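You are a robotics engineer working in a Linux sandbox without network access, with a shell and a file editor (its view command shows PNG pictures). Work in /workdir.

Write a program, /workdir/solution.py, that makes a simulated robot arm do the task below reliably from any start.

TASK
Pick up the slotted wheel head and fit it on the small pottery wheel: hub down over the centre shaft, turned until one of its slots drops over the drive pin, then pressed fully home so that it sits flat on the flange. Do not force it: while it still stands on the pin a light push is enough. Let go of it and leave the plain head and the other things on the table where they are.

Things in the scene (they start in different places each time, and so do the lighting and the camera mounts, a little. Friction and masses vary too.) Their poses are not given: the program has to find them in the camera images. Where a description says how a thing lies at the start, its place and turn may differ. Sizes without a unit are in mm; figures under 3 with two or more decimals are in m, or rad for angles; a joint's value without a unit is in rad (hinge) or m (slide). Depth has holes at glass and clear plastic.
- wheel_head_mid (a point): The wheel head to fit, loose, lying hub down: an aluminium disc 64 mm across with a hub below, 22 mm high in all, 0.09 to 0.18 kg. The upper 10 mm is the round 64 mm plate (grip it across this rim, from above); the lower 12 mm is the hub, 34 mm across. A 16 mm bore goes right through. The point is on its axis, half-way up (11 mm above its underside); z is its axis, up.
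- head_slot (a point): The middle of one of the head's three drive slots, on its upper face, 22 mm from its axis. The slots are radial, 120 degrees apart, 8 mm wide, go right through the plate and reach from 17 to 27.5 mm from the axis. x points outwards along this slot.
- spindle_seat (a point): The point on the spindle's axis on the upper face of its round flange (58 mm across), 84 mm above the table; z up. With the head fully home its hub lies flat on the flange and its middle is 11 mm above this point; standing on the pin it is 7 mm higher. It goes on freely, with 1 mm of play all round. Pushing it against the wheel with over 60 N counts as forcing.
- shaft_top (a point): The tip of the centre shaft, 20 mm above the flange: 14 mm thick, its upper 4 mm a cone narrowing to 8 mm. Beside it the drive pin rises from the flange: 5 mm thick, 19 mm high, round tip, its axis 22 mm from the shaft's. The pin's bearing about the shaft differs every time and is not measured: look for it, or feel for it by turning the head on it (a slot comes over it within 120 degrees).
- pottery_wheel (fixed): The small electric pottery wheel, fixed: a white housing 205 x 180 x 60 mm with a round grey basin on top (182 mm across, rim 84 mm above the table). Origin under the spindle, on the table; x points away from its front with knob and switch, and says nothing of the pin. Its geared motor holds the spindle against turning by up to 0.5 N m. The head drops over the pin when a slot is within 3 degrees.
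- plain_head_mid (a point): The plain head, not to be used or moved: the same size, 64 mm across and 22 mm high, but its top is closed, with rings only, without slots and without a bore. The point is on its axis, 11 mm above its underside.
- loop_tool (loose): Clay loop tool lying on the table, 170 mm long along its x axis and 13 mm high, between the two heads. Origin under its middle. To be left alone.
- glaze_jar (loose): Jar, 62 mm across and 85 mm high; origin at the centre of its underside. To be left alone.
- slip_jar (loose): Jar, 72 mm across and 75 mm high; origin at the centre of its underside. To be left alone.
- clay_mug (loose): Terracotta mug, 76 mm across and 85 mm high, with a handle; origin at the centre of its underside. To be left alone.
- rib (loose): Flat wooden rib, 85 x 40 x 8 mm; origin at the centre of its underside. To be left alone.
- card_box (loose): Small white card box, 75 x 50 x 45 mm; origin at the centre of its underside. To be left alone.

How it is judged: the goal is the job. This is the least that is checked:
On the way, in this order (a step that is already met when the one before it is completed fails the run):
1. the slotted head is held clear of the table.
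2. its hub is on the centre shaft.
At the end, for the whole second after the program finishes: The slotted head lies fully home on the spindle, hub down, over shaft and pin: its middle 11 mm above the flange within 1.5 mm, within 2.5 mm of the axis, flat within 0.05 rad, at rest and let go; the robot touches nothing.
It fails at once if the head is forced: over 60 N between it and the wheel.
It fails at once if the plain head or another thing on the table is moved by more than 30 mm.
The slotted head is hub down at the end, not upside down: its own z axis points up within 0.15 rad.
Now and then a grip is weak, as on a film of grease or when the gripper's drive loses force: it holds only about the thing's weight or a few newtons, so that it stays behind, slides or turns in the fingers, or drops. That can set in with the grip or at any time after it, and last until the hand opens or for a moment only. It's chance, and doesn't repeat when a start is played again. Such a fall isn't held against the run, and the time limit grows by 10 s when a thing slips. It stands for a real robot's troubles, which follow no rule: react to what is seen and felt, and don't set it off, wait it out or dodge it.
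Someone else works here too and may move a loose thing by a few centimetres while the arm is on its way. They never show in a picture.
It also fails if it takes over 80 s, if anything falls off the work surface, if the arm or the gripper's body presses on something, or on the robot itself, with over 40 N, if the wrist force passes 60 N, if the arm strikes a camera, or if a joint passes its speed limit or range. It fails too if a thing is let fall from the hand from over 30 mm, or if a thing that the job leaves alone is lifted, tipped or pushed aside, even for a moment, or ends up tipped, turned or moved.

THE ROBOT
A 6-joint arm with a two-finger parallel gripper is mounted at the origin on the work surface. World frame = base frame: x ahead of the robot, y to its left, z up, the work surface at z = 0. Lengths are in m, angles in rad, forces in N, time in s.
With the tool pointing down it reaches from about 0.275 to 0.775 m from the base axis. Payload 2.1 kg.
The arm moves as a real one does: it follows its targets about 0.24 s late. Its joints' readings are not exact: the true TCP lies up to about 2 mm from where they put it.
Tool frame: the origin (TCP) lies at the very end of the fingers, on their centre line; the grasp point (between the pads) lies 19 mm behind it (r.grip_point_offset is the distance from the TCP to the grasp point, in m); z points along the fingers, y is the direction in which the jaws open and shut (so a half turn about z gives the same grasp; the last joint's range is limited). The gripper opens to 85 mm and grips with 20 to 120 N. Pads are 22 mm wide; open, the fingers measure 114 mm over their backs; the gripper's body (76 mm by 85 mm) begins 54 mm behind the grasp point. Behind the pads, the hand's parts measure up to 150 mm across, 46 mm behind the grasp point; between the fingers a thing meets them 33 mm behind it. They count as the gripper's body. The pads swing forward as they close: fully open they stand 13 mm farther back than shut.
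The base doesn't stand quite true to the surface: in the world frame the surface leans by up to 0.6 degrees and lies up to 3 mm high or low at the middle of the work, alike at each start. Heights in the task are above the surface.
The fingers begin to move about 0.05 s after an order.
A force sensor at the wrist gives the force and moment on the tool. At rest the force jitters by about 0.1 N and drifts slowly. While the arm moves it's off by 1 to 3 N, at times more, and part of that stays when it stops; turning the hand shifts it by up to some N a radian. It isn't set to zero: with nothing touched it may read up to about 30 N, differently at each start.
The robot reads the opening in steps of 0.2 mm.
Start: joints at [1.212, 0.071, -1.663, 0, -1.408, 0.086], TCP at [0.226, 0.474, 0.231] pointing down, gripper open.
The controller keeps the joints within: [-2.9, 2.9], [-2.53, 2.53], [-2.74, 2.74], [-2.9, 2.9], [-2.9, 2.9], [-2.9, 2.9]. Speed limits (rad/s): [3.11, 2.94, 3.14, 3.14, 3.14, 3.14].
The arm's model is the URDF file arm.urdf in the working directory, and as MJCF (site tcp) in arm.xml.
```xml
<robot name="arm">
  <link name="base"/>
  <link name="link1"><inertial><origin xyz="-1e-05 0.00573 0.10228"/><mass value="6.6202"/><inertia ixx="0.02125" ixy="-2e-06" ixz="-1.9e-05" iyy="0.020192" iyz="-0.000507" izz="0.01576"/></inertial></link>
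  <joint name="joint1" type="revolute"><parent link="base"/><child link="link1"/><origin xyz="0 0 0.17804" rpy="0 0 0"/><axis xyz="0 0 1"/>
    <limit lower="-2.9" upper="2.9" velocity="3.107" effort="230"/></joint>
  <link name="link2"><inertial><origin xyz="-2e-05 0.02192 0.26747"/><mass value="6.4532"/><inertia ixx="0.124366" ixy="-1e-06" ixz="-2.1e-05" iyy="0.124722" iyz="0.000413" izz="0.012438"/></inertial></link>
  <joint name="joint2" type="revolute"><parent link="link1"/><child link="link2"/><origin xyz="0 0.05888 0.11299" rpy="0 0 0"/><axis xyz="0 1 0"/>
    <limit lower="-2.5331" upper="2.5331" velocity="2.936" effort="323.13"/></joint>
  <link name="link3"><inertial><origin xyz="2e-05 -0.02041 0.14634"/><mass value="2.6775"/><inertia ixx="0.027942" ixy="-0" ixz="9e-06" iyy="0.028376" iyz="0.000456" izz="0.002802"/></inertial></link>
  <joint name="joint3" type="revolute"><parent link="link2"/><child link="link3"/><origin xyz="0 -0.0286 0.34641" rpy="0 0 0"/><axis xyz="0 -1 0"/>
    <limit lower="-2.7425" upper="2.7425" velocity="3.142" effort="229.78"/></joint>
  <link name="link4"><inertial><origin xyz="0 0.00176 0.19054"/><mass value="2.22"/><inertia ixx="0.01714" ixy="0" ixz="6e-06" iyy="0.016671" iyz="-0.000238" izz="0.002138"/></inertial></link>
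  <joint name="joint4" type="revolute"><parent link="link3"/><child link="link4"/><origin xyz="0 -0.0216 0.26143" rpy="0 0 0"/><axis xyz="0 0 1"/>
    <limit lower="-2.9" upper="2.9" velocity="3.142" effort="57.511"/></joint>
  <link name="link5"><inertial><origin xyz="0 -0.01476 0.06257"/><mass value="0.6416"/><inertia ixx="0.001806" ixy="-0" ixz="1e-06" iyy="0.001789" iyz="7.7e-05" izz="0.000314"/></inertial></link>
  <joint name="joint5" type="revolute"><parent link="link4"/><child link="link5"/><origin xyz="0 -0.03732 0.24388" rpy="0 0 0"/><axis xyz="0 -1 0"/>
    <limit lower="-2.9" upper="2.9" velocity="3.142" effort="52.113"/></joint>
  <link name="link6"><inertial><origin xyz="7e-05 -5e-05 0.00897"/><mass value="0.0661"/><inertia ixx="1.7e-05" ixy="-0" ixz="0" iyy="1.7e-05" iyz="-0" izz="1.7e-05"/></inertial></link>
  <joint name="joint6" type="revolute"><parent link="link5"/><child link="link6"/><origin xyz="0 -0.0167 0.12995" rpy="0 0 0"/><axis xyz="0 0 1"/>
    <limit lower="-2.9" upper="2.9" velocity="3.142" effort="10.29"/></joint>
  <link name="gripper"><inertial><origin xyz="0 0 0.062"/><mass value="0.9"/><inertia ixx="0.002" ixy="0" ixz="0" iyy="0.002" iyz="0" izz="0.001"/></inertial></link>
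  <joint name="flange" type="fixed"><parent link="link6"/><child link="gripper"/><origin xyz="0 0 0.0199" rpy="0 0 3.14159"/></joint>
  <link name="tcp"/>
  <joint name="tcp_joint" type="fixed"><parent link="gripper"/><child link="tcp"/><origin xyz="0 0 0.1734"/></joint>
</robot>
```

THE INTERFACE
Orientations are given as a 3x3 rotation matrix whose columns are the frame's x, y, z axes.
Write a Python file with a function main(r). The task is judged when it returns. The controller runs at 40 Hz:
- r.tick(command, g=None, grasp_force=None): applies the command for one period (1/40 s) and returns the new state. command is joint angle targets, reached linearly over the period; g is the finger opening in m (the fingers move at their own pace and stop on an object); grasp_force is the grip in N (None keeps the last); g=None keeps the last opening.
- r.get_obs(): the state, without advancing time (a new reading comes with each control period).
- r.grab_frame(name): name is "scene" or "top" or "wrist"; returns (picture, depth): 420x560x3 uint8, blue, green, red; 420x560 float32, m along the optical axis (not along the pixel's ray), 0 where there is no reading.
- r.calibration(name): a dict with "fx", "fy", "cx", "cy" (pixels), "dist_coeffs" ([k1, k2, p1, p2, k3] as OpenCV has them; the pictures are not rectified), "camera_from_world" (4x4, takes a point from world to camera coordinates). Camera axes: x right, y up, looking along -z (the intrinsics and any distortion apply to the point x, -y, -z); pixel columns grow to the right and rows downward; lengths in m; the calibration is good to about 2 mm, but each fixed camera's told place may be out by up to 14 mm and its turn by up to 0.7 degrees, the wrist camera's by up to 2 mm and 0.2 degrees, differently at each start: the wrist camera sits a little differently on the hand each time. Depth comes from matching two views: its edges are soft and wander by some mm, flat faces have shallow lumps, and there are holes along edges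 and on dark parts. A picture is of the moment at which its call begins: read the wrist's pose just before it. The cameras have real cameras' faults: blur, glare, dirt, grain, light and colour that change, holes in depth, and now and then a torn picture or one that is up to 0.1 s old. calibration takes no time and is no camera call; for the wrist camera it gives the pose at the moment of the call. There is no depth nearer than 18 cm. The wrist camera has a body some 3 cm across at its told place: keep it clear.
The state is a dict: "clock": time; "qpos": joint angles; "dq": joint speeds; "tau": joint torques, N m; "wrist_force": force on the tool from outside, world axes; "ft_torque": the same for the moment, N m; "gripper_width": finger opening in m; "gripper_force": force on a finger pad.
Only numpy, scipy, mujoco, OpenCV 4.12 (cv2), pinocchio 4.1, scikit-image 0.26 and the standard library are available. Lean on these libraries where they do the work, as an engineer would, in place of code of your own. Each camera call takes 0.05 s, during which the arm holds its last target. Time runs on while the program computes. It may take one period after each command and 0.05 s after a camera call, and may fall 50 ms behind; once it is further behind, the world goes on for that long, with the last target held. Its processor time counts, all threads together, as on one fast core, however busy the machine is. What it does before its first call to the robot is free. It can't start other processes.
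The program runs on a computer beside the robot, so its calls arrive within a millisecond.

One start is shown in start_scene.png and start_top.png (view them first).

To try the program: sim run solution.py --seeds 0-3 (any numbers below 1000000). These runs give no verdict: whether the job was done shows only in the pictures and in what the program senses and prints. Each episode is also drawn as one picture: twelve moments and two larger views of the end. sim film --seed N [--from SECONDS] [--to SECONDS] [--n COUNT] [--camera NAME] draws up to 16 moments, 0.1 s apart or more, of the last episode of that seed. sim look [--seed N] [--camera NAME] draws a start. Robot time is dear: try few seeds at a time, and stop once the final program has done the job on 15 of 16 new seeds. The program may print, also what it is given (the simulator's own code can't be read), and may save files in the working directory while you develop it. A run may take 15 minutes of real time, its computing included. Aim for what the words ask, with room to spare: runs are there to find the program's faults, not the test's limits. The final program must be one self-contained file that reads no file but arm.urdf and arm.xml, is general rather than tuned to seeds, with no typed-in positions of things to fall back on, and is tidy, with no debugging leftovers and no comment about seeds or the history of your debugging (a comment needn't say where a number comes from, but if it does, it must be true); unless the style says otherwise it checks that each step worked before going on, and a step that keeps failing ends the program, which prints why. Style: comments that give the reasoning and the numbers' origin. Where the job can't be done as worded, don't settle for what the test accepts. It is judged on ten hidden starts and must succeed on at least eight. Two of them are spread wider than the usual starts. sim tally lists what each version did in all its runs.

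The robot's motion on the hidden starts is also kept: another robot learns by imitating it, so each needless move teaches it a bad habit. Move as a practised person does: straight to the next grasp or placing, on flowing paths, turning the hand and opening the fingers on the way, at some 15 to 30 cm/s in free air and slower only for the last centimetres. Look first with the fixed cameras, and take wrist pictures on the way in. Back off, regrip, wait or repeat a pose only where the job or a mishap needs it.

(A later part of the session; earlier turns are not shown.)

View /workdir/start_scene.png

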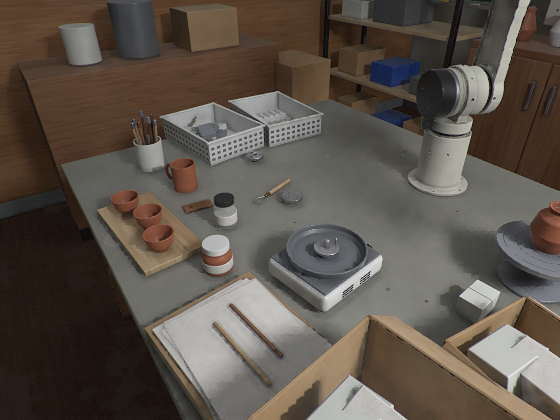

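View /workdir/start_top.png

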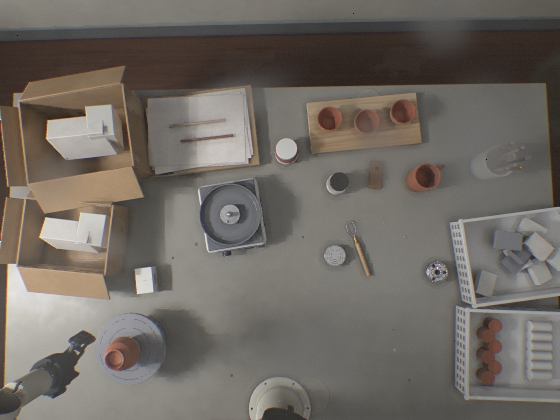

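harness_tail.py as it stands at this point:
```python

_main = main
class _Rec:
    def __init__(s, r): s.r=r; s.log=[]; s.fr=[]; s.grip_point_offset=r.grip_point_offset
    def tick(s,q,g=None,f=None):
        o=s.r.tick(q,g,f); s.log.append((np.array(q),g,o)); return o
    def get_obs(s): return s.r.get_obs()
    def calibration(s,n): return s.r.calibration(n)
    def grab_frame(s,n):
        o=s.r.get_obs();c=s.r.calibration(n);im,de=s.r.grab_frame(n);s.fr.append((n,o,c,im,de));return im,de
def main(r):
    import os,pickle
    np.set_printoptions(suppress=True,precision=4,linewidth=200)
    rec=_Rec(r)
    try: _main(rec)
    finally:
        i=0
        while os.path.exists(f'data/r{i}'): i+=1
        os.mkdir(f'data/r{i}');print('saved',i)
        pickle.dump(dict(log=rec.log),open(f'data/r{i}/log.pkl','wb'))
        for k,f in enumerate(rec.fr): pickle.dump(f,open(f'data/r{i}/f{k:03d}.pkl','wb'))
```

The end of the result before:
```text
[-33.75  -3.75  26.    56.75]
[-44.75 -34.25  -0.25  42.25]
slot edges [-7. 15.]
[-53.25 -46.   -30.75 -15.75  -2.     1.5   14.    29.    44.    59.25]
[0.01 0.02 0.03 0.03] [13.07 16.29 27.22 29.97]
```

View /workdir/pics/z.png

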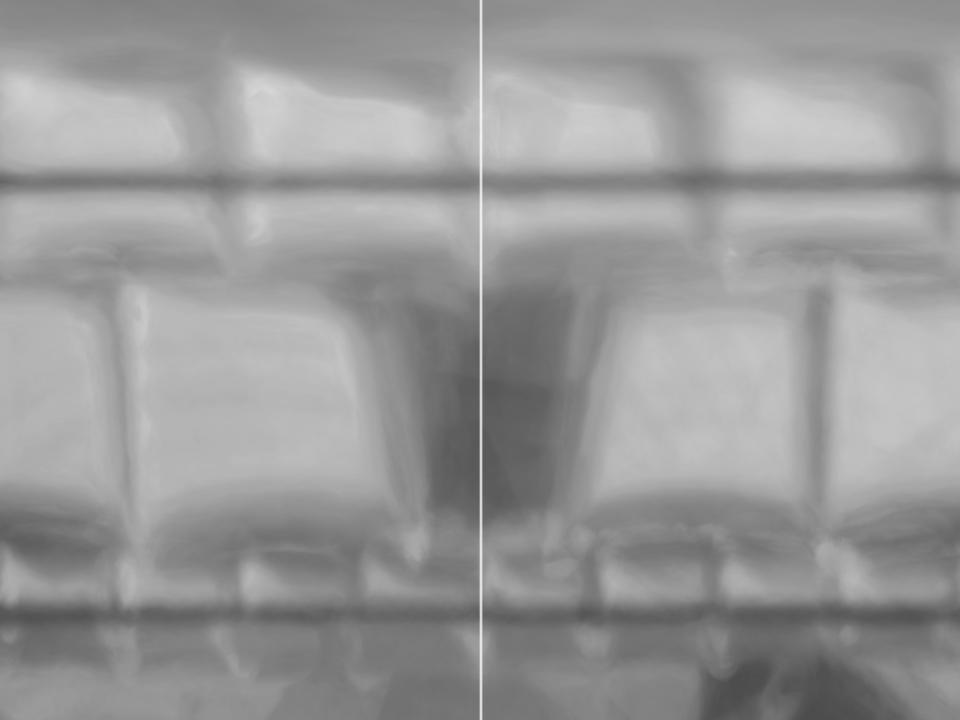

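```bash
cd /workdir; cp solution.py v1_solution.py; cat > solution.py <<'E'
"""Fit the slotted wheel head on the pottery wheel.

The top camera gives the rough places of wheel and head. The hand then sweeps over the wheel
to the head, and the wrist camera measures on the way: flange and drive pin, then the head and
its slots, then how the head sits in the fingers, then the flange once more. A slot is turned
over the pin during the carry, so that normally the head goes home in one straight descent.
Touch takes over if it meets the shaft or the pin. The result is checked by eye from above.

A pose is (x, y, z, a, b, spin): a place, the x and y parts of an upward unit axis, and a turn
about that axis. Its origin and x axis are
  for the hand:    the TCP;                        towards the wrist camera's side,
  for the head:    the middle of its upper face;   along a slot,
  for the spindle: the middle of the flange's top; towards the pin.
"""
import cv2
import mujoco
import numpy as np
from scipy import ndimage
from scipy.optimize import least_squares
from scipy.spatial.transform import Rotation

cv2.setNumThreads(1)  # The processor time of all threads counts against the robot's clock.

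# From the task's description.
HEAD_R, HEAD_H = 0.032, 0.022
FLANGE_R, FLANGE_Z, SHAFT_H = 0.029, 0.084, 0.020
PIN_ORBIT, PIN_H = 0.022, 0.019
SLOT_PITCH = 2 * np.pi / 3
REACH = (0.275, 0.775)
JOINT_LIMIT = 2.9
DT = 1 / 40

# Measured in wrist pictures.
BASIN_DEPTH = 0.019                     # the basin's floor below the flange
FACE_RINGS = (0.013, 0.030)             # radii of two dark rings on the head's face
FACE_SEAMS = np.radians([42.25, 75.25])  # dark radial lines, counted from each slot

OPENING = 0.080      # 8 mm to spare on either side of the head
GRIP = 30.0          # N; ample for a head that weighs 1.8 N at most
GRASP_DEPTH = 0.020  # TCP below the face: the pads cover the rim, and even shut they miss the table
SIGHT = 0.075        # TCP above the grasp, where the face is still beyond depth's 18 cm minimum
HOVER = 0.005        # hub above the shaft's tip, where the guarded descent begins
CRUISE, ACCEL, BRAKE = 0.28, 0.7, 0.5  # m/s and m/s^2, in free air
APPROACH, CREEP = 0.028, 0.014         # m/s; the arm is stiff: a stop takes about 1.2 N per mm/s
TOUCH = 4.0          # N; above the 1 to 3 N by which the sensor errs in motion
ATTEMPTS = 6
LAST_START = 62.0    # s; an attempt begun later might not end within the 80 s

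UP = np.array([0.0, 0.0, 1.0])


class Mishap(Exception):
    """A step went wrong in a way that another attempt may mend."""


class Failure(Exception):
    """The job cannot be finished."""


# ------------------------------------------------------------------------------------- geometry

def wrap(angle, period=2 * np.pi):
    return (angle + period / 2) % period - period / 2


def bearing(vector):
    return np.arctan2(vector[1], vector[0])


def frame(pose):
    """The 4x4 transform of a pose: the spin, then the shortest tilt from z to the pose's axis."""
    x, y, z, a, b, spin = pose
    c = np.sqrt(1 - a * a - b * b)
    tilt = np.array([[1 - a * a / (1 + c), -a * b / (1 + c), a],
                     [-a * b / (1 + c), 1 - b * b / (1 + c), b],
                     [-a, -b, c]])
    T = np.eye(4)
    T[:3, :3] = tilt @ [[np.cos(spin), -np.sin(spin), 0], [np.sin(spin), np.cos(spin), 0], [0, 0, 1]]
    T[:3, 3] = x, y, z
    return T


def pose_of(T, near=0.0):
    """The inverse of frame(), with the spin within half a turn of `near`."""
    pose = np.r_[T[:3, 3], T[:2, 2], 0.0]
    pose[5] = near + wrap(bearing(T[:3, 0] @ frame(pose)[:3, :3]) - near)
    return pose


def raised(pose, height):
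    """The pose moved along its own axis."""
    return pose + np.r_[height * frame(pose)[:3, 2], 0, 0, 0]


def to_world(T, points):
    return points @ T[:3, :3].T + T[:3, 3]


def to_local(T, points):
    return (points - T[:3, 3]) @ T[:3, :3]


def polar(radius, angle, z=0.0):
    return np.stack(np.broadcast_arrays(radius * np.cos(angle), radius * np.sin(angle), z), -1)


def grid(half, step):
    """A square of points in the plane z = 0, centred on the origin."""
    a = np.arange(-round(half / step), round(half / step) + 1) * step
    x, y = np.meshgrid(a, a, indexing="ij")
    return np.stack([x, y, 0 * x], -1)


def fit_plane(points):
    """The pose of the plane through most of the points."""
    keep = np.ones(len(points), bool)
    for _ in range(5):
        centre = points[keep].mean(0)
        normal = np.linalg.eigh(np.cov(points[keep].T))[1][:, 0]
        error = np.abs((points - centre) @ normal)
        keep = error < max(0.001, 2.5 * np.median(error[keep]))
    return np.r_[centre, normal[:2] * np.sign(normal[2]), 0.0]


# --------------------------------------------------------------------------------------- vision

def ring_mean(image, step, inner, outer):
    """For each cell of a map with cells `step` wide, the mean over a ring around it."""
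    radius = np.linalg.norm(grid(outer, step), axis=-1)
    kernel = ((radius >= inner) & (radius < outer)).astype(np.float32)
    return cv2.filter2D(image.astype(np.float32), -1, kernel / kernel.sum(),
                        borderType=cv2.BORDER_CONSTANT)


def peak(image):
    return np.unravel_index(image.argmax(), image.shape)


class View:
    """One picture with its depth. Points to look up are given in a frame T."""

    rays = {}  # per camera, the undistorted ray of every second pixel

    def __init__(self, name, calibration, picture, depth):
        c = calibration
        self.name, self.depth = name, depth
        self.grey = cv2.cvtColor(picture, cv2.COLOR_BGR2GRAY).astype(np.float32)
        self.K = np.array([[c["fx"], 0, c["cx"]], [0, c["fy"], c["cy"]], [0, 0, 1]])
        self.distortion = np.asarray(c["dist_coeffs"], float)
        self.from_world = np.diag([1.0, -1, -1, 1]) @ c["camera_from_world"]  # to OpenCV's axes
        self.eye = to_local(self.from_world, np.zeros(3))

    def project(self, T, points):
        """As cv2.projectPoints, without the Jacobian that makes it too slow for whole grids."""
        x, y, z = np.moveaxis(to_world(self.from_world @ T, points), -1, 0).astype(np.float32)
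        x, y = x / z, y / z
        k1, k2, p1, p2, k3 = self.distortion.tolist()
        r2 = x * x + y * y
        radial = 1 + r2 * (k1 + r2 * (k2 + r2 * k3))
        u = self.K[0, 0] * (x * radial + 2 * p1 * x * y + p2 * (r2 + 2 * x * x)) + self.K[0, 2]
        v = self.K[1, 1] * (y * radial + p1 * (r2 + 2 * y * y) + 2 * p2 * x * y) + self.K[1, 2]
        return u.astype(np.float32), v.astype(np.float32), z

    def sample(self, image, T, points):
        u, v, _ = self.project(T, points)
        return cv2.remap(image, u, v, cv2.INTER_LINEAR, borderMode=cv2.BORDER_REPLICATE)

    def relief(self, T, points):
        """Height over T's xy plane of what is seen in line with points of that plane, or NaN."""
        u, v, z = self.project(T, points)
        depth = cv2.remap(self.depth, u, v, cv2.INTER_NEAREST)
        return np.where(depth > 0, to_local(T, self.eye)[2] * (1 - depth / z), np.nan)

    def cloud(self):
        """World points at half resolution, pinholes filled, and the mask of the valid ones."""
        if self.name not in View.rays:
            rows, columns = self.depth.shape
            uv = np.stack(np.meshgrid(np.arange(0.0, columns, 2), np.arange(0.0, rows, 2)), -1)
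            xy = cv2.undistortPoints(uv.reshape(-1, 1, 2), self.K, self.distortion).reshape(uv.shape)
            View.rays[self.name] = np.dstack([xy, np.ones(uv.shape[:2])]).astype(np.float32)
        depth = np.where(self.depth > 0, self.depth, cv2.medianBlur(self.depth, 5))
        valid = cv2.erode((depth > 0).astype(np.uint8), np.ones((3, 3), np.uint8))[::2, ::2] > 0
        points = View.rays[self.name] * cv2.blur(depth, (3, 3))[::2, ::2, None]
        return cv2.transform(points, np.linalg.inv(self.from_world)[:3]), valid


class Survey:
    """Heights above the table in front of the robot, from the top camera. Its mount is known
    too poorly to grasp by (some 20 mm on the table), but well enough to aim the wrist camera."""

    STEP = 0.004
    CORNER, SHAPE = np.array([0.0, -0.85]), (213, 426)  # the arm's reach and a margin

    def __init__(self, view):
        self.view = view
        points, valid = view.cloud()
        points = points[valid].astype(float)
        low = (np.abs(points[:, 2]) < 0.04) & (np.hypot(*points[:, :2].T) < REACH[1])
        self.table = frame(fit_plane(points[low][::4]))
        height = to_local(self.table, points)[:, 2]
        cell = np.round((points[:, :2] - self.CORNER) / self.STEP).astype(int)
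        inside = ((cell >= 0) & (cell < self.SHAPE)).all(1) & (height > -0.05)
        heights = np.full(self.SHAPE, -1.0)
        np.maximum.at(heights, tuple(cell[inside].T), height[inside])
        nearest = ndimage.distance_transform_edt(heights == -1, return_distances=False, return_indices=True)
        self.heights = heights[tuple(nearest)]
        self.xy = np.moveaxis(np.indices(self.SHAPE), 0, -1) * self.STEP + self.CORNER
        distance = np.linalg.norm(self.xy, axis=-1)
        self.reachable = (distance > REACH[0] - 0.02) & (distance < REACH[1] + 0.02)

    def match(self, *rings):
        """How well (0 to 1) each cell is the centre of these (inner, outer, height) rings."""
        alike = lambda height: np.exp(-0.5 * ((self.heights - height) / 0.008) ** 2)
        return self.reachable * np.mean(
            [ring_mean(alike(height), self.STEP, inner, outer) for inner, outer, height in rings], axis=0)

    def spindle(self):
        # Flange, the basin's floor, its thin rim (which depth flattens), and the table around.
        floor = FLANGE_Z - BASIN_DEPTH
        score = self.match((0, 0.026, FLANGE_Z), (0.035, 0.075, floor), (0.08, 0.09, floor + 0.006),
                           (0.14, 0.17, 0))
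        return np.r_[self.xy[peak(score)], FLANGE_Z, 0, 0, 0] if score.max() > 0.6 else None

    def head(self):
        """Both heads have the same outline, but bore, slots and glints give the slotted one a
        contrast of about 0.3 against the plain one's 0.05."""
        score = self.match((0.008, 0.028, HEAD_H - 0.002), (0.04, 0.052, 0))
        face = polar(np.linspace(0.003, 0.022, 8), np.linspace(0, 2 * np.pi, 40)[:, None])
        found = []
        while score.max() > 0.65 and len(found) < 6:
            cell = peak(score)
            pose = np.r_[self.xy[cell], HEAD_H, 0, 0, 0]
            grey = self.view.sample(self.view.grey, frame(raised(pose, self.table[2, 3])), face)
            found.append((score[cell] + min(grey.std() / grey.mean(), 0.25), pose))
            score[np.linalg.norm(self.xy - pose[:2], axis=-1) < 0.05] = 0
        return max(found, key=lambda entry: entry[0])[1] if found else None

    def things_around(self, head):
        """Points on whatever stands near the head, clear of depth's noise and of the head itself."""
        distance = np.linalg.norm(self.xy - head[:2], axis=-1)
        heights = ndimage.median_filter(self.heights, 3)
        thing = (heights > 0.009) & (distance > HEAD_R + 0.012) & (distance < 0.16)
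        return np.c_[self.xy[thing], heights[thing]]


def see_spindle(view, guess):
    """The spindle's pose from a wrist picture, or None. Its spin is NaN if the pin is unclear."""
    # Depth finds the flange, a disc standing over the basin's floor, and its plane.
    T, step = frame(guess), 0.0015
    points, eye = grid(0.075, step), to_local(T, view.eye)
    height = view.relief(T, points)
    on_flange = np.abs(height) < BASIN_DEPTH / 2
    sign = on_flange * 1.0 - (np.abs(height + BASIN_DEPTH) < BASIN_DEPTH / 2)
    score = ring_mean(sign, step, 0.012, FLANGE_R - 0.001) - ring_mean(sign, step, FLANGE_R + 0.001, 0.044)
    cell = peak(score)
    face = on_flange & (np.linalg.norm(points - points[cell], axis=-1) < 0.025)
    if score[cell] < 0.9 or face.sum() < 200:
        return None
    along_ray = lambda point, level: to_world(T, eye + (point - eye) * (1 - level / eye[2]))
    pose = fit_plane(along_ray(points[face], height[face][:, None]))
    pose[:3] = along_ray(points[cell], np.median(height[face]))

    # Depth's edges wander, so the centre comes from the bright flange's outline in the picture,
    # wherever depth shows that nothing hides it.
    T = frame(pose)
    angles = np.radians(np.arange(0, 360, 4))[:, None]
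    within, without = view.relief(T, polar(FLANGE_R + np.array([-0.005, 0.005]), angles)).T
    angles = angles[(np.abs(within) < 0.004) & (without < -0.01)]
    if len(angles) < 40:
        return None
    radii = FLANGE_R + np.linspace(-0.004, 0.004, 33)
    slope = ndimage.gaussian_filter1d(view.sample(view.grey, T, polar(radii, angles)), 2, order=1)
    edge, outward = radii[slope.argmin(1)], np.hstack([np.cos(angles), np.sin(angles)])
    fit = least_squares(lambda shift: outward @ shift + FLANGE_R - edge, np.zeros(2), lambda _: outward,
                        loss="cauchy", f_scale=0.0005, x_scale=0.001, max_nfev=12)
    if (np.abs(fit.fun) < 0.001).mean() < 0.6:
        return None
    pose[:3] = to_world(T, np.r_[fit.x, 0])

    # The pin: the bearing at which depth stands highest along the line where it would be seen.
    T, step = frame(pose), 0.0006
    points, eye = grid(0.042, step), to_local(T, view.eye)
    height = view.relief(T, points)
    valid = height < PIN_H + 0.01
    blur = lambda image: cv2.GaussianBlur(image.astype(np.float32), (0, 0), 2)
    height = blur(np.where(valid, np.clip(height, 0, PIN_H), 0)) / np.maximum(blur(valid), 0.2)
    bearings, levels = np.radians(np.arange(0, 360, 0.5)), np.linspace(0.006, PIN_H - 0.002, 6)
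    seen = eye + (polar(PIN_ORBIT, bearings[:, None], levels) - eye) * (eye[2] / (eye[2] - levels))[:, None]
    along = ndimage.map_coordinates(height, np.moveaxis(seen - points[0, 0], -1, 0)[:2] / step, order=1)
    score = ndimage.gaussian_filter1d(np.average(along, axis=1, weights=levels ** 2), 4, mode="wrap")
    pose[5] = bearings[score.argmax()] if score.max() > 0.008 else np.nan
    return pose


def see_head(view, near):
    """The slotted head in the wrist camera's depth, flat or leaning (as it may after a fall).
    Returns its pose, whether it is hub up, and the points around it relative to it; or None."""
    points, valid = view.cloud()
    normal = np.cross(np.gradient(points, axis=1), np.gradient(points, axis=0))
    area = np.linalg.norm(normal, axis=-1)
    gentle = (np.abs(normal[..., 2]) > 0.7 * area) & ndimage.binary_erosion(valid)  # under 45 degrees
    count, labels = cv2.connectedComponents(gentle.astype(np.uint8), connectivity=4)
    sizes = np.bincount(labels[gentle], area[gentle], count)
    # The face has 2800 mm^2, less what the soft edges take.
    patches = [points[labels == i].astype(float) for i in np.flatnonzero((sizes > 0.0008) & (sizes < 0.0033))]
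    patches.sort(key=lambda patch: np.linalg.norm(patch.mean(0) - near[:3]))
    for patch in patches[:3]:
        pose, step = fit_plane(patch), 0.001
        plane = grid(0.05, step)
        height = view.relief(frame(pose), plane)
        sign = (np.abs(height) < 0.003) * 1.0 - (height < -0.003)
        score = ring_mean(sign, step, HEAD_R - 0.005, HEAD_R) - ring_mean(sign, step, HEAD_R, HEAD_R + 0.005)
        if score.max() < 0.9:
            continue
        pose[:3] = to_world(frame(pose), np.average(plane, (0, 1), np.maximum(score - 0.9 * score.max(), 0)))

        # Three slots make a third harmonic in the depth around the face (about 0.15; lids and
        # the plain head have none). Its phase is their bearing.
        angles = np.radians(np.arange(0, 360, 2))[:, None]
        height = view.relief(frame(pose), polar(np.linspace(0.019, 0.026, 6), angles))
        slots = np.mean(np.nan_to_num(np.clip(-height / 0.006, 0, 1), nan=0.3) * np.exp(3j * angles))
        if abs(slots) < 0.06:
            continue
        pose[5] = np.angle(slots) / 3
        hub_up = np.mean(view.relief(frame(pose), polar(0.013, angles)) > 0.006) > 0.4
        around = points[::2, ::2][valid[::2, ::2]] - pose[:3]
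        return pose, hub_up, around[np.hypot(*around[:, :2].T) < 0.12]
    return None


def see_held(view, hand, expected):
    """The head's pose relative to the hand, or None. It is too near for depth there, so the
    thin dark lines on its face are matched in the picture. Between flat pads it can shift,
    spin, and lean about the jaws' axis, but not lean across it."""
    smooth = cv2.GaussianBlur(view.grey, (0, 0), 0.7)
    filled = cv2.morphologyEx(smooth, cv2.MORPH_CLOSE, cv2.getStructuringElement(cv2.MORPH_ELLIPSE, (5, 5)))
    lines = cv2.GaussianBlur(np.minimum((filled - smooth) / (filled + 10) / 0.12, 1), (0, 0), 0.8)
    T = frame(hand)
    eye = to_local(T, view.eye)
    inner, outer = (np.c_[np.full(count, radius), np.arange(count) * 2 * np.pi / count]
                    for radius, count in zip(FACE_RINGS, (30, 60)))
    rings = np.vstack([inner, outer])
    seams = np.array([(radius, seam + slot * SLOT_PITCH) for radius in np.linspace(0.019, 0.025, 5)
                      for seam in FACE_SEAMS for slot in range(3)])

    def darkness(poses, marks):
        x, y, z, lean, _, spin = poses.T[..., None]
        u, v = marks[:, 0] * np.cos(marks[:, 1] + spin), marks[:, 0] * np.sin(marks[:, 1] + spin)
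        return view.sample(lines, T, np.stack([x + u * np.sqrt(1 - lean ** 2), y + v, z - u * lean], -1)).mean(1)

    def search(pose, marks, *axes):
        poses = pose[None]
        for direction, span, count in axes:
            poses = (poses[:, None] + np.linspace(-span, span, count)[:, None] * direction).reshape(-1, 6)
        poses[:, 3] = np.clip(poses[:, 3], -0.7, 0.7)
        return poses[darkness(poses, marks).argmax()]

    # The small ring, which distance and lean change little, gives the line of sight; both rings
    # then give distance and lean, and the seams (33 degrees apart) the spin.
    x, y, _, lean, _, spin = np.eye(6)
    pose = search(expected * [1, 1, 1, 1, 0, 1], inner, (x, 0.012, 41), (y, 0.0036, 13))
    ray = np.r_[(pose[:3] - eye) / (pose[2] - eye[2]), 0, 0, 0]
    pose = search(pose, rings, (ray, 0.015, 21), (lean, 0.4, 21))
    for _ in range(2):
        pose = search(pose, rings, (x, 0.0005, 7), (y, 0.0005, 7))
        pose = search(pose, rings, (ray, 0.0015, 11), (lean, 0.04, 9))
    pose = search(pose, seams, (spin, 0.2, 81))
    # On the rings against just beside them: about 0.5 for a true match, under 0.1 for none.
    if darkness(pose[None], rings)[0] - darkness(pose[None], rings + [0.0012, 0])[0] < 0.22:
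        return None
    # Distance by size is good to 2 mm only: short of a clear slip, trust what depth said before.
    if abs(pose[2] - expected[2]) < 0.0025 and abs(pose[3] - expected[3]) < 0.06:
        pose += ray * (expected[2] - pose[2])
        pose[3] = expected[3]
    return pose


class Track:
    """A thing's pose from several sightings. A stale picture from the moving hand misplaces it
    by up to 3 cm, so the place is the median of the largest group that agrees within 3 mm."""

    def __init__(self, guess, period):
        self.pose, self.period = guess.copy(), period
        self.poses, self.spins, self.support = [], [], 0

    confirmed = property(lambda self: self.support >= 2)

    def add(self, pose):
        self.poses.append(pose[:5])
        poses = np.array(self.poses[::-1])  # the newest wins a tie
        agree = np.linalg.norm(poses[:, None, :3] - poses[:, :3], axis=-1) < 0.003
        group = poses[agree[agree.sum(1).argmax()]]
        self.pose[:5], self.support = np.median(group, axis=0), len(group)
        if np.isfinite(pose[5]):
            self.spins.append(pose[5])
            apart = wrap(np.subtract.outer(self.spins, self.spins), self.period)
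            middle = np.abs(apart).sum(0).argmin()
            self.pose[5] = self.spins[middle] + apart[np.abs(apart[:, middle]) < 0.07, middle].mean()

    def add_movable(self, pose):
        """As add(), but two sightings in a row that agree on a new place replace the old ones."""
        if (self.poses and np.linalg.norm(pose[:3] - self.poses[-1][:3]) < 0.003
                and np.linalg.norm(pose[:2] - self.pose[:2]) > 0.005):
            self.poses, self.spins = self.poses[-1:], self.spins[-1:]
        self.add(pose)

    def fade(self):
        """Let the place so far count as two sightings, so that new ones can outvote it."""
        if self.confirmed:
            self.poses = [self.pose[:5].copy()] * 2


# --------------------------------------------------------------------------------------- motion

class Robot:
    """The arm, commanded by hand poses."""

    FLIP = np.diag([1.0, -1, -1])  # the tool's z runs along the fingers, a hand pose's against them

    def __init__(self, r):
        self.model = mujoco.MjModel.from_xml_path("arm.xml")
        self.data = mujoco.MjData(self.model)
        self.r = r
        self.state = r.get_obs()
        self.joints = np.array(self.state["qpos"])
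        self.target = pose_of(self.kinematics(self.joints))
        self.last_picture = -np.inf

    clock = property(lambda self: self.r.get_obs()["clock"])
    width = property(lambda self: self.state["gripper_width"])
    wrench = property(lambda self: np.r_[self.state["wrist_force"], self.state["ft_torque"]])
    hand = property(lambda self: pose_of(self.kinematics(self.state["qpos"]), self.target[5]))

    def kinematics(self, joints):
        self.data.qpos[:] = joints
        mujoco.mj_kinematics(self.model, self.data)
        T = np.eye(4)
        T[:3, :3] = self.data.site("tcp").xmat.reshape(3, 3) @ self.FLIP
        T[:3, 3] = self.data.site("tcp").xpos
        return T

    def send(self, pose, opening=None):
        """One control period towards a hand pose close to the last one."""
        goal, jacobian, joints = frame(pose), np.zeros((6, 6)), self.joints.copy()
        for _ in range(3):
            T = self.kinematics(joints)
            mujoco.mj_comPos(self.model, self.data)
            mujoco.mj_jacSite(self.model, self.data, jacobian[:3], jacobian[3:], self.model.site("tcp").id)
            turn = Rotation.from_matrix(goal[:3, :3] @ T[:3, :3].T).as_rotvec()
            joints += np.linalg.solve(jacobian, np.r_[goal[:3, 3] - T[:3, 3], turn])
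        if np.abs(joints - self.joints).max() > 0.5 or (np.abs(joints) > self.model.jnt_range[:, 1] - 0.03).any():
            raise Failure("the arm cannot reach the pose it needs")
        self.joints, self.target = joints, np.array(pose)
        self.state = self.r.tick(joints, opening, GRIP)

    def picture_due(self, interval):
        return self.clock - self.last_picture > interval - DT / 2

    def look(self, name):
        self.state = self.r.get_obs()
        self.last_picture = self.state["clock"]
        return View(name, self.r.calibration(name), *self.r.grab_frame(name))


class Stroke:
    """One flowing move from the robot's last target to a goal that may change on the way.

    The path is a polygon with rounded corners, each given as (point, share of the side before,
    share of the side after) that the curve takes up. The hand's turn and later corrections of
    the goal are blended in on top of it, from `turn_after` metres along the path."""

    RATE = np.array([0.15, 0.15, 0.15, 0.6, 0.6, 1.3])  # fastest blending of each part of a pose

    def __init__(self, robot, corners, goal, end_speed=0.0, turn_after=0.0):
        self.robot, self.turn_after = robot, turn_after
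        nodes = [robot.target[:3]] + [corner for corner, _, _ in corners] + [goal[:3]]
        t = np.linspace(0, 1, 80)[:, None]
        path = [nodes[0]]
        for (corner, before, after), last, following in zip(corners, nodes, nodes[2:]):
            a, b = corner + before * (last - corner), corner + after * (following - corner)
            path.append((1 - t) ** 2 * a + 2 * t * (1 - t) * corner + t ** 2 * b)
        path = np.vstack(path + [nodes[-1]])
        along = np.r_[0, np.cumsum(np.linalg.norm(np.diff(path, axis=0), axis=1))]
        self.length = max(along[-1], 1e-4)
        self.marks, step = np.linspace(0, self.length, int(self.length / 0.003) + 3, retstep=True)
        self.path = np.stack([np.interp(self.marks, along, axis) for axis in path.T], -1)

        # Squared speed allowed at each mark: by the bend there, and by the way left to brake in.
        bend = np.linalg.norm(np.gradient(np.gradient(self.path, step, axis=0), step, axis=0), axis=1)
        limit = np.minimum(CRUISE ** 2, ACCEL / np.maximum(bend, 1e-6))
        limit[-1] = end_speed ** 2
        braking = 2 * BRAKE * self.marks
        self.limit = np.minimum.accumulate((limit + braking)[::-1])[::-1] - braking

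        self.end = np.r_[self.path[-1], 0, 0, 0]
        self.blend, self.blend_rate = np.r_[0, 0, 0, robot.target[3:]], np.zeros(6)
        self.goal, self.travelled, self.speed, self.clock = goal, 0.0, 0.0, robot.clock

    left = property(lambda self: self.length - self.travelled)
    lacking = property(lambda self: self.goal - self.end - self.blend)
    lined_up = property(lambda self: (np.abs(self.lacking) < 0.04 * self.RATE).all())
    done = property(lambda self: self.left <= 0 and (np.abs(self.lacking) < 0.01 * self.RATE).all())

    def advance(self, stop_short=None, opening=None):
        """One period onwards, making up for time spent on pictures. With `stop_short`, brake
        so as to wait that far from the end."""
        now = self.robot.clock
        for _ in range(int(np.clip(round((now - self.clock) / DT), 1, 4))):
            ahead = self.speed * DT
            allowed = max(np.interp(self.travelled + ahead, self.marks, self.limit), 0.01 ** 2)
            if stop_short is not None:
                allowed = min(allowed, 2 * ACCEL * max(self.left - ahead - stop_short, 0))
            self.speed = np.clip(np.sqrt(allowed), self.speed - 2 * ACCEL * DT, self.speed + ACCEL * DT)
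            self.travelled = min(self.travelled + self.speed * DT, self.length)
            lacking = np.abs(self.lacking) * (self.travelled >= min(self.turn_after, self.length))
            rate = np.sign(self.lacking) * np.min([self.RATE, np.sqrt(4 * self.RATE * lacking), 8 * lacking], axis=0)
            self.blend_rate += np.clip(rate - self.blend_rate, -4 * self.RATE * DT, 4 * self.RATE * DT)
            self.blend += self.blend_rate * DT
        self.clock = now
        place = [np.interp(self.travelled, self.marks, axis) for axis in self.path.T]
        self.robot.send(np.r_[place, 0, 0, 0] + self.blend, opening)

    def halt(self, opening=None):
        self.goal = self.end + self.blend
        while self.speed > 0:
            self.advance(self.length, opening)


def clearance(points, yaws):
    """For each turn of the hand, its least distance from points given relative to the head's
    face. The hand is taken as boxes that reach upwards without end, as it comes from above."""
    # From and to along the jaws' axis, half width, underside above the TCP: fingers, linkage, body.
    boxes = [(0.030, 0.056, 0.011, 0.006), (0.0, 0.075, 0.020, 0.040), (0.0, 0.043, 0.038, 0.052)]
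    x, y, z = points.T[:, None]
    along = np.abs(y * np.cos(yaws)[:, None] - x * np.sin(yaws)[:, None])
    across = np.abs(x * np.cos(yaws)[:, None] + y * np.sin(yaws)[:, None])
    gaps = [np.maximum(np.maximum(start - along, along - end), 0) ** 2 + np.maximum(across - half, 0) ** 2
            + np.maximum(underside - GRASP_DEPTH - z, 0) ** 2 for start, end, half, underside in boxes]
    return np.sqrt(np.min(gaps, axis=(0, 2), initial=1.0))


# -------------------------------------------------------------------------------------- the job

class Job:
    def __init__(self, r):
        self.robot = Robot(r)
        self.start = self.robot.target.copy()
        for _ in range(3):  # a picture may be torn
            survey = Survey(self.robot.look("top"))
            spindle, head = survey.spindle(), survey.head()
            if spindle is not None and head is not None:
                break
        else:
            raise Failure("the top camera does not show both the wheel and the slotted head")
        self.spindle, self.head = Track(spindle, 2 * np.pi), Track(head, SLOT_PITCH)
        self.surveyed_spindle, self.surveyed_things = spindle, survey.things_around(head)
        self.seen_things = []   # points around the head, from its last wrist pictures
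        self.hub_up = False
        self.held = None        # the head's pose relative to the hand, while it is gripped
        self.free_spot = None   # the hand's pose when it first took the head off the table

    def run(self):
        corners = [self.over_the_wheel()]
        for _ in range(ATTEMPTS):
            try:
                self.reach(corners)
                self.grip()
                self.carry()
                self.seat()
                self.let_go()
            except Mishap as mishap:
                print(f"{self.robot.clock:.1f} s: {mishap}")
                if self.held is not None:
                    self.put_back()
            self.find_head()
            if self.is_home():
                print(f"{self.robot.clock:.1f} s: the head is home")
                return
            print(f"{self.robot.clock:.1f} s: the head is not home")
            if self.robot.clock > LAST_START:
                raise Failure("no time is left for another attempt")
            corners = []
        raise Failure(f"the head is not home after {ATTEMPTS} attempts")

    # What is seen

    def watch_spindle(self, view):
        pose = see_spindle(view, self.spindle.pose if self.spindle.confirmed else self.surveyed_spindle)
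        if pose is not None:
            self.spindle.add(pose)

    def watch_head(self, view):
        sighting = see_head(view, self.head.pose)
        if sighting is not None:
            pose, self.hub_up, around = sighting
            self.head.add_movable(pose)
            self.seen_things = self.seen_things[-1:] + [around]

    def watch_held(self, view):
        pose = see_held(view, self.robot.hand, self.held)
        if pose is not None:
            self.held = pose

    def is_home(self):
        """Standing on the pin it would be 7 mm higher; depth tells that to about 1 mm."""
        x, y, z = to_local(frame(self.spindle.pose), self.head.pose[:3])
        lean = np.linalg.norm(self.head.pose[3:5] - self.spindle.pose[3:5])
        return not self.hub_up and np.hypot(x, y) < 0.005 and abs(z - HEAD_H) < 0.002 and lean < 0.05

    # Fetching the head

    def over_the_wheel(self):
        """A corner that bends the first reach over the wheel, so the spindle is seen in passing.
        The hand stays as high as it starts until then: there is a tall vase under it."""
        spindle, start = self.spindle.pose[:2], self.start[:2]
        line = self.head.pose[:2] - start
        aside = start + line * np.clip((spindle - start) @ line / (line @ line), 0, 1) - spindle
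        return np.r_[spindle + aside * 0.03 / max(np.linalg.norm(aside), 0.03), self.start[2]], 0.5, 0.5

    def grasp_pose(self, yaw):
        """The grasp whose turn is nearest `yaw` and leaves the hand room among the neighbours."""
        head = self.head.pose * [1, 1, 1, 1, 1, 0]
        things = self.surveyed_things
        if self.seen_things:
            # The wrist camera shows low things better, but the fingers may hide a tall one.
            survey_error = self.spindle.pose[:3] - self.surveyed_spindle[:3]
            tall = things[things[:, 2] > 0.035] + survey_error
            things = np.vstack([tall] + [around + head[:3] for around in self.seen_things])
        things = to_local(frame(head), things)
        radius = np.hypot(*things[:, :2].T)
        own = (radius < HEAD_R + 0.006) & (things[:, 2] < 0.005)
        things = things[~own & (radius < 0.1) & (things[:, 2] > 0.006 - HEAD_H)]
        yaws = yaw + np.radians(np.arange(-150, 151, 6))
        # Pointing down, the last joint stands at the place's bearing less the hand's turn.
        yaws = yaws[np.abs(bearing(head) - yaws) < JOINT_LIMIT - 0.4]
        crowding = np.maximum(1 - clearance(things[::len(things) // 800 + 1], yaws) / 0.02, 0)
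        head[5] = yaws[np.argmin(np.abs(yaws - yaw) + 5 * crowding ** 2)]
        return raised(head, -GRASP_DEPTH)

    def reach(self, corners):
        """Come down around the head, following it with the wrist camera for as long as depth
        shows it, since someone may move it meanwhile."""
        robot = self.robot
        if self.hub_up:
            raise Failure("the head lies upside down, and this program cannot turn it over")
        # If the camera's side faces the wheel, the spindle will be in sight during the carry.
        goal = self.grasp_pose(bearing(self.spindle.pose - self.head.pose) if corners else robot.target[5])
        rise = np.clip(robot.target[2] - goal[2], SIGHT, 0.15)
        stroke = Stroke(robot, corners + [(raised(goal, rise)[:3], 0.5, 1 - 0.05 / rise)], goal)
        deadline, zero = robot.clock + stroke.length / CRUISE + 4, robot.wrench
        # The fingers need 0.15 s to arrive, in which the hand covers the last 4 mm.
        while not (stroke.done and np.linalg.norm(robot.hand[:3] - stroke.goal[:3]) < 0.004):
            stroke.advance(None if self.head.confirmed and stroke.lined_up else SIGHT, OPENING)
            hand = robot.hand
            above = hand[2] - stroke.goal[2]
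            if above > 0.05:
                zero = robot.wrench
            elif np.linalg.norm((robot.wrench - zero)[:3]) > 3 * TOUCH:
                robot.send(raised(hand, 0.003))
                raise Mishap("the fingers met something on the way down")
            if robot.clock > deadline:
                raise Mishap("the slotted head is not where it was expected")
            sees_spindle = corners and np.linalg.norm(hand[:2] - self.spindle.pose[:2]) < 0.17
            sees_head = np.linalg.norm(hand[:2] - stroke.goal[:2]) < 0.17
            if (sees_spindle or sees_head) and above > SIGHT - 0.015 and robot.picture_due(0.15):
                view = robot.look("wrist")
                if sees_spindle:
                    self.watch_spindle(view)
                if sees_head:
                    self.watch_head(view)
                    stroke.goal = self.grasp_pose(stroke.goal[5])

    def grip(self):
        robot, widths = self.robot, []
        while len(widths) < 30 and (len(widths) < 5 or widths[-2] - widths[-1] > 0.0005):
            robot.send(robot.target, 0.0)
            widths.append(robot.width)
            if robot.state["gripper_force"] > GRIP / 2 or robot.width < 2 * HEAD_R - 0.005:
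                break
        if abs(robot.width - 2 * HEAD_R) > 0.004:
            raise Mishap("the fingers did not close on the head's rim")
        self.held = pose_of(np.linalg.inv(frame(robot.hand)) @ frame(self.head.pose))
        self.held[[1, 4]] = 0  # the jaws centre it and square it
        if self.free_spot is None:
            self.free_spot = robot.target.copy()

    def check_grip(self, stroke=None):
        """Once the head has slid out, the fingers close on nothing."""
        if self.robot.width < 2 * HEAD_R - 0.005:
            self.forget_head()
            if stroke is not None:
                stroke.halt(OPENING)
            else:
                self.robot.send(self.robot.hand, OPENING)
            raise Mishap("the head slipped out of the fingers")

    # Fitting it

    def home_pose(self, yaw):
        """The hand's pose with the head home, using the slot that brings its turn nearest `yaw`."""
        poses = [pose_of(frame(raised(self.spindle.pose, HEAD_H) + [0, 0, 0, 0, 0, slot * SLOT_PITCH])
                         @ np.linalg.inv(frame(self.held)), yaw) for slot in range(3)]
        return min(poses, key=lambda pose: abs(pose[5] - yaw))

    def carry(self):
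        """Arch over to just above the shaft, turning a slot over the pin on the way."""
        robot = self.robot
        here, way = robot.target, self.spindle.pose - robot.target
        hover = lambda yaw: raised(self.home_pose(yaw), SHAFT_H + HOVER)
        distance = np.linalg.norm(way[:2])
        # Turn little, but keep the camera roughly in front and the last joint off its limit.
        facing = here[5] + wrap(bearing(way) - here[5]) if distance > 0.1 else here[5]
        yaw = np.clip(here[5], facing - 0.3, facing + 0.3)
        goal = hover(np.clip(yaw, bearing(self.spindle.pose) - 1.5, bearing(self.spindle.pose) + 1.5))
        # 130 mm clears the 85 mm jars; the top of the arch keeps the pin beyond depth's minimum.
        top = goal[:3] + 0.06 * UP
        arch = [(np.r_[here[:2], min(here[2] + 0.13, top[2])], 0.7, 0.5), (top, 0.5, 0.8)]
        on_shaft = distance < 0.005 and here[2] < goal[2] - 0.01
        stroke = Stroke(robot, [] if on_shaft else arch, goal, APPROACH, turn_after=0.05)
        # The camera's mounting error cancels between head and spindle if both are seen with
        # the hand turned alike, so the coming sightings are worth more than the earlier ones.
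        self.spindle.fade()
        while not stroke.done:
            stroke.advance(None if stroke.lined_up or on_shaft else 0.01)
            self.check_grip(stroke)
            near = np.linalg.norm(robot.hand[:2] - goal[:2]) < 0.16
            if robot.picture_due(0.15 if near else 0.3):
                view = robot.look("wrist")
                self.watch_held(view)
                if near:
                    self.watch_spindle(view)
                stroke.goal = hover(stroke.goal[5])
        if not self.spindle.confirmed:
            raise Mishap("the wrist camera did not find the spindle")

    def seat(self):
        """Lower the head until it bears on the flange. It gives way sideways to the shaft's
        cone, and if it lands on the pin it is turned under a light push until it drops."""
        robot = self.robot
        home = self.home_pose(robot.target[5])
        height, speed, give = SHAFT_H + HOVER, APPROACH, np.zeros(6)
        zero, touched, direction, reversals = robot.wrench, None, 0.0, 0
        deadline = robot.clock + 14  # time to turn through a whole slot pitch
        while robot.clock < deadline:
            robot.send(raised(home + give, height))
            self.check_grip()
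            load = robot.wrench - zero
            push, side, actual = load[2], np.linalg.norm(load[:2]), robot.hand[2] - home[2]
            if actual < -0.003:
                break  # no flange was felt: the head must have slid up between the pads
            if push > TOUCH:
                if speed > 0:  # take back the way that the target is ahead of the arm
                    height, speed = max(height, actual), 0.0
                if actual < 0.003:
                    break
                if touched is None:  # too early: see whether it has slipped in the fingers
                    robot.send(raised(home + give, height))
                    self.watch_held(robot.look("wrist"))
                    touched, last = robot.clock, home
                    home = self.home_pose(home[5])
                    height += last[2] - home[2]
                    continue
            elif touched is None and actual > SHAFT_H + 0.001:
                zero = zero + 0.25 * load  # nothing can touch yet
            if touched is not None and actual > 0.012 and robot.clock > touched + 4:
                raise Mishap("the hub does not go over the shaft")

            if speed > 0 or push < TOUCH / 2:
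                speed = min(speed + 0.012 * DT, APPROACH if actual > 0.013 else CREEP)
                height -= speed * DT
            else:
                height += 0.00012 * (push - 1.5 * TOUCH) * DT
            if side > TOUCH / 2 and (touched is not None or side > TOUCH):
                give[:2] += load[:2] / side * min(0.0004 * (side - TOUCH / 2), 0.004) * DT

            if speed == 0 and actual < 0.010:
                # On the pin. If its round tip is at a slot's edge, the moment shows the way;
                # a drag well above friction means the far edge, and so does a joint's limit.
                drag = load[5] / PIN_ORBIT
                if direction == 0:
                    direction = np.sign(drag) if abs(drag) > 1 else np.copysign(1, robot.joints[5])
                elif direction * drag < -(TOUCH + 0.6 * push) or direction * robot.joints[5] < 0.2 - JOINT_LIMIT:
                    direction, reversals = -direction, reversals + 1
                    give[5] = robot.hand[5] - home[5]
                    if reversals > 3:
                        break  # the pin is in the slot
                give[5] += direction * 0.3 * DT
        robot.send(raised(home + give, max(height, robot.hand[2] - home[2])))

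    def let_go(self):
        for _ in range(20):
            self.robot.send(self.robot.target, OPENING)
            if self.robot.width > 2 * HEAD_R + 0.004:
                self.forget_head()
                return
        raise Failure("the fingers do not open")

    # After an attempt

    def forget_head(self):
        """The head has left the hand: expect it below where it last was."""
        place = to_world(frame(self.robot.hand), self.held[:3])
        self.head, self.held = Track(np.r_[place, 0, 0, 0], SLOT_PITCH), None

    def move(self, goal, height):
        """A plain stroke, which crosses at no less than `height` if it has far to go."""
        here = self.robot.target
        corners = []
        if np.linalg.norm(goal[:2] - here[:2]) > 0.05:
            corners = [(np.r_[end[:2], height], 0.5, 0.5) for end in (here, goal) if end[2] < height - 0.005]
        return Stroke(self.robot, corners, goal, turn_after=0.03)

    def put_back(self):
        """Stand the head where it came from, so that it can be seen and gripped afresh."""
        robot = self.robot
        stroke = self.move(raised(self.free_spot, 0.04), FLANGE_Z + 0.09)
        while robot.width > HEAD_R and np.linalg.norm(robot.hand[:3] - stroke.goal[:3]) > 0.003:
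            stroke.advance()
        zero = robot.wrench
        while robot.width > HEAD_R and robot.target[2] > self.free_spot[2] and robot.wrench[2] - zero[2] < TOUCH:
            robot.send(raised(robot.target, -1.5 * CREEP * DT))
        robot.send(robot.hand)
        self.let_go()

    def lookouts(self):
        """Hand poses from which to look for the head, the likeliest first."""
        def over(place, z):
            yaw = self.robot.target[5]
            pose = np.r_[place[:2] - polar(0.03, yaw)[:2], z, 0, 0, yaw]  # the gripper hides what is behind
            pose[:2] *= np.clip(np.linalg.norm(pose[:2]), *REACH) / np.linalg.norm(pose[:2])
            return pose

        place, spindle = self.head.pose.copy(), self.spindle.pose
        on_spindle = np.linalg.norm(place[:2] - spindle[:2]) < 0.01
        if on_spindle or place[2] < 0.07:  # it cannot have gone far: straight up
            hand = self.robot.target.copy()
            hand[2] = max(hand[2], (spindle[2] if on_spindle else 0) + SIGHT + 0.012)
            yield hand
        yield over(place, self.start[2])
        if 0.05 < np.linalg.norm(place[:2] - spindle[:2]) < 0.25:
            yield over(spindle, self.start[2])
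        yield self.start  # out of the top camera's way
        place = Survey(self.robot.look("top")).head()
        if place is not None:
            self.head.pose = place
            yield over(place, self.start[2])

    def find_head(self):
        """Draw back until the wrist camera shows where the head is now."""
        robot = self.robot
        self.head, self.seen_things = Track(self.head.pose, SLOT_PITCH), []
        for lookout in self.lookouts():
            stroke, pictures = self.move(lookout, FLANGE_Z + 0.09), 0
            while pictures < 4:
                stroke.advance(opening=OPENING)
                if np.linalg.norm(robot.hand[:3] - lookout[:3]) < 0.01 and robot.picture_due(0.1):
                    self.watch_head(robot.look("wrist"))
                    pictures += 1
                    if self.head.confirmed and (self.is_home() or pictures > 2):
                        return
        raise Failure("the slotted head cannot be found")


def main(r):
    try:
        Job(r).run()
    except Failure as failure:
        print(f"Stopped: {failure}.")
E
python3 - <<'E'
s=open('harness_tail.py').read()
s=s.replace("_main = main\n",'''_main = main
_S=np.r_[1000,1000,1000,57.3,57.3,57.3]
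def _wrapm(name):
    f=getattr(Job,name)
    def g(self,*a):
        try: return f(self,*a)
        finally:
            rb=self.robot;x=''
            if name in('reach','find_head'): x=f'head {(self.head.pose*_S).round(1)} n={self.head.support}/{len(self.head.poses)} up={self.hub_up} yaw={rb.target[5]*57.3:.0f}'
            if name in('grip','carry','seat') and self.held is not None: x=f'held {(self.held*_S).round(1)} gf {rb.state["gripper_force"]:.0f}'
            if name=='carry': x+=f' sp {(self.spindle.pose*_S).round(1)} n={self.spindle.support}/{len(self.spindle.poses)} pins {np.degrees(self.spindle.spins).round()} yaw={rb.target[5]*57.3:.0f}'
            if name=='seat' and self.held is not None: x+=f' rel {((rb.hand-self.home_pose(rb.target[5]))*_S).round(1)}'
            if name=='find_head': x+=f' rel {(to_local(frame(self.spindle.pose),self.head.pose[:3])*1000).round(1)} dspin {np.degrees(wrap(self.head.pose[5]-self.spindle.pose[5],SLOT_PITCH)):.1f}'
            print(f'{rb.clock:.2f} {name} {x}')
    setattr(Job,name,g)
for _n in ('reach','grip','carry','seat','put_back','find_head'): _wrapm(_n)
''')
open('harness_tail.py','w').write(s)
E
cat > go.sh <<'E'
cat solution.py $2 harness_tail.py > dev.py; sim run dev.py --seeds $1 | grep -v "drawn, pic"
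E
bash go.sh 1-4
```

```text
seed 1: ran (12.67 s, 0.25 s of it while the program computed)
  peaks (forces smoothed over 0.04 s; joint_speed as a share of its limit): {'wrist_N': 16.15, 'joint_speed': 0.32}
  printed:
    5.88 reach head [ 401.4 -279.3   26.6    0.6    0.2   24.5] n=9/11 up=False yaw=89
    6.08 grip held [  0.3   0.   18.5  -0.    0.  -64.6] gf 29
    8.88 carry held [ -0.1   2.   18.5  -0.    0.  -65.4] gf 33 sp [570.1 191.2  86.1   0.6   0.5 320. ] n=6/6 pins [320. 322. 320. 318. 320. 322. 319. 320.] yaw=145
    10.28 seat held [ -0.1   2.   18.5  -0.    0.  -65.4] gf 34 rel [ 0.1  0.   0.  -0.   0.   0. ]
    11.38 find_head head [570.2 191.6 109.5   0.5   0.3 -39.1] n=2/2 up=False yaw=145 rel [-0.3  0.  23.4] dspin 1.0
    11.4 s: the head is home
    saved 9
seed 2: ran (15.09 s, 0.29 s of it while the program computed)
  peaks (forces smoothed over 0.04 s; joint_speed as a share of its limit): {'wrist_N': 14.79, 'joint_speed': 0.42}; upsets: ['wheel_head was moved 19 mm at 3.8 s']
  printed:
    8.12 reach head [ 573.1 -421.4   23.7    0.7    0.2   48.2] n=22/25 up=False yaw=-5
    8.32 grip held [-0.2  0.  18.4  0.   0.  52.9] gf 31
    11.24 carry held [-1.2 -0.2 18.4  0.   0.  52.3] gf 33 sp [545.9 113.2  84.7   0.3   0.4  11.1] n=4/6 pins [43.  8. 12. 14. 15. 16.  9. 10. 12.] yaw=79
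    12.64 seat held [-1.2 -0.2 18.4  0.   0.  52.3] gf 35 rel [ 0.1 -0.   0.1 -0.   0.   0. ]
    13.74 find_head head [546.2 114.2 108.2   0.6   0.3  11.4] n=2/2 up=False yaw=79 rel [ 0.4  0.8 23.5] dspin 0.3
    13.7 s: the head is home
    saved 10
seed 3: ran (10.5 s, 0.25 s of it while the program computed)
  peaks (forces smoothed over 0.04 s; joint_speed as a share of its limit): {'wrist_N': 16.37, 'joint_speed': 0.42}; upsets: ['wheel_head was moved 25 mm at 2.7 s']
  printed:
    4.45 reach head [ 545.1 -176.9   26.     0.8    0.2   57.9] n=5/6 up=False yaw=101
    4.65 grip held [  0.2   0.   18.5  -0.    0.  -43.3] gf 29
    6.70 carry held [ -0.6   0.4  18.5  -0.    0.  -44.2] gf 33 sp [526.8 107.7  87.5   0.7   0.4 222.2] n=5/6 pins [226. 222. 223. 223. 220. 218. 220. 224. 223. 222. 222.] yaw=147
    8.10 seat held [ -0.6   0.4  18.5  -0.    0.  -44.2] gf 34 rel [ 0.2  0.   0.1 -0.  -0.   0. ]
    9.20 find_head head [526.6 107.7 110.5   0.7   0.3 -16.2] n=2/2 up=False yaw=146 rel [ 0.4 -0.2 23. ] dspin 1.6
    9.2 s: the head is home
    saved 7
seed 4: ran (11.81 s, 0.33 s of it while the program computed)
  peaks (forces smoothed over 0.04 s; joint_speed as a share of its limit): {'wrist_N': 18.48, 'joint_speed': 0.39}
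  printed:
    5.41 reach head [ 443.2 -233.3   24.5    0.7    0.2   21.8] n=3/4 up=False yaw=113
    5.61 grip held [  0.4   0.   18.4  -0.    0.  -90.8] gf 28
    8.03 carry held [ -0.9   0.4  18.4  -0.    0.  -91.7] gf 33 sp [613.  141.5  84.1   0.5   0.3  13.9] n=7/7 pins [11. 14. 15. 18. 12. 11. 14. 16.] yaw=105
    9.41 seat held [ -0.9   0.4  18.4  -0.    0.  -91.7] gf 34 rel [ 0.1  0.   0.4 -0.  -0.  -0. ]
    10.51 find_head head [612.9 142.1 106.    0.7   0.3  15.2] n=2/2 up=False yaw=106 rel [-0.1  0.5 22. ] dspin 1.3
    10.5 s: the head is home
    saved 8
4 run
```

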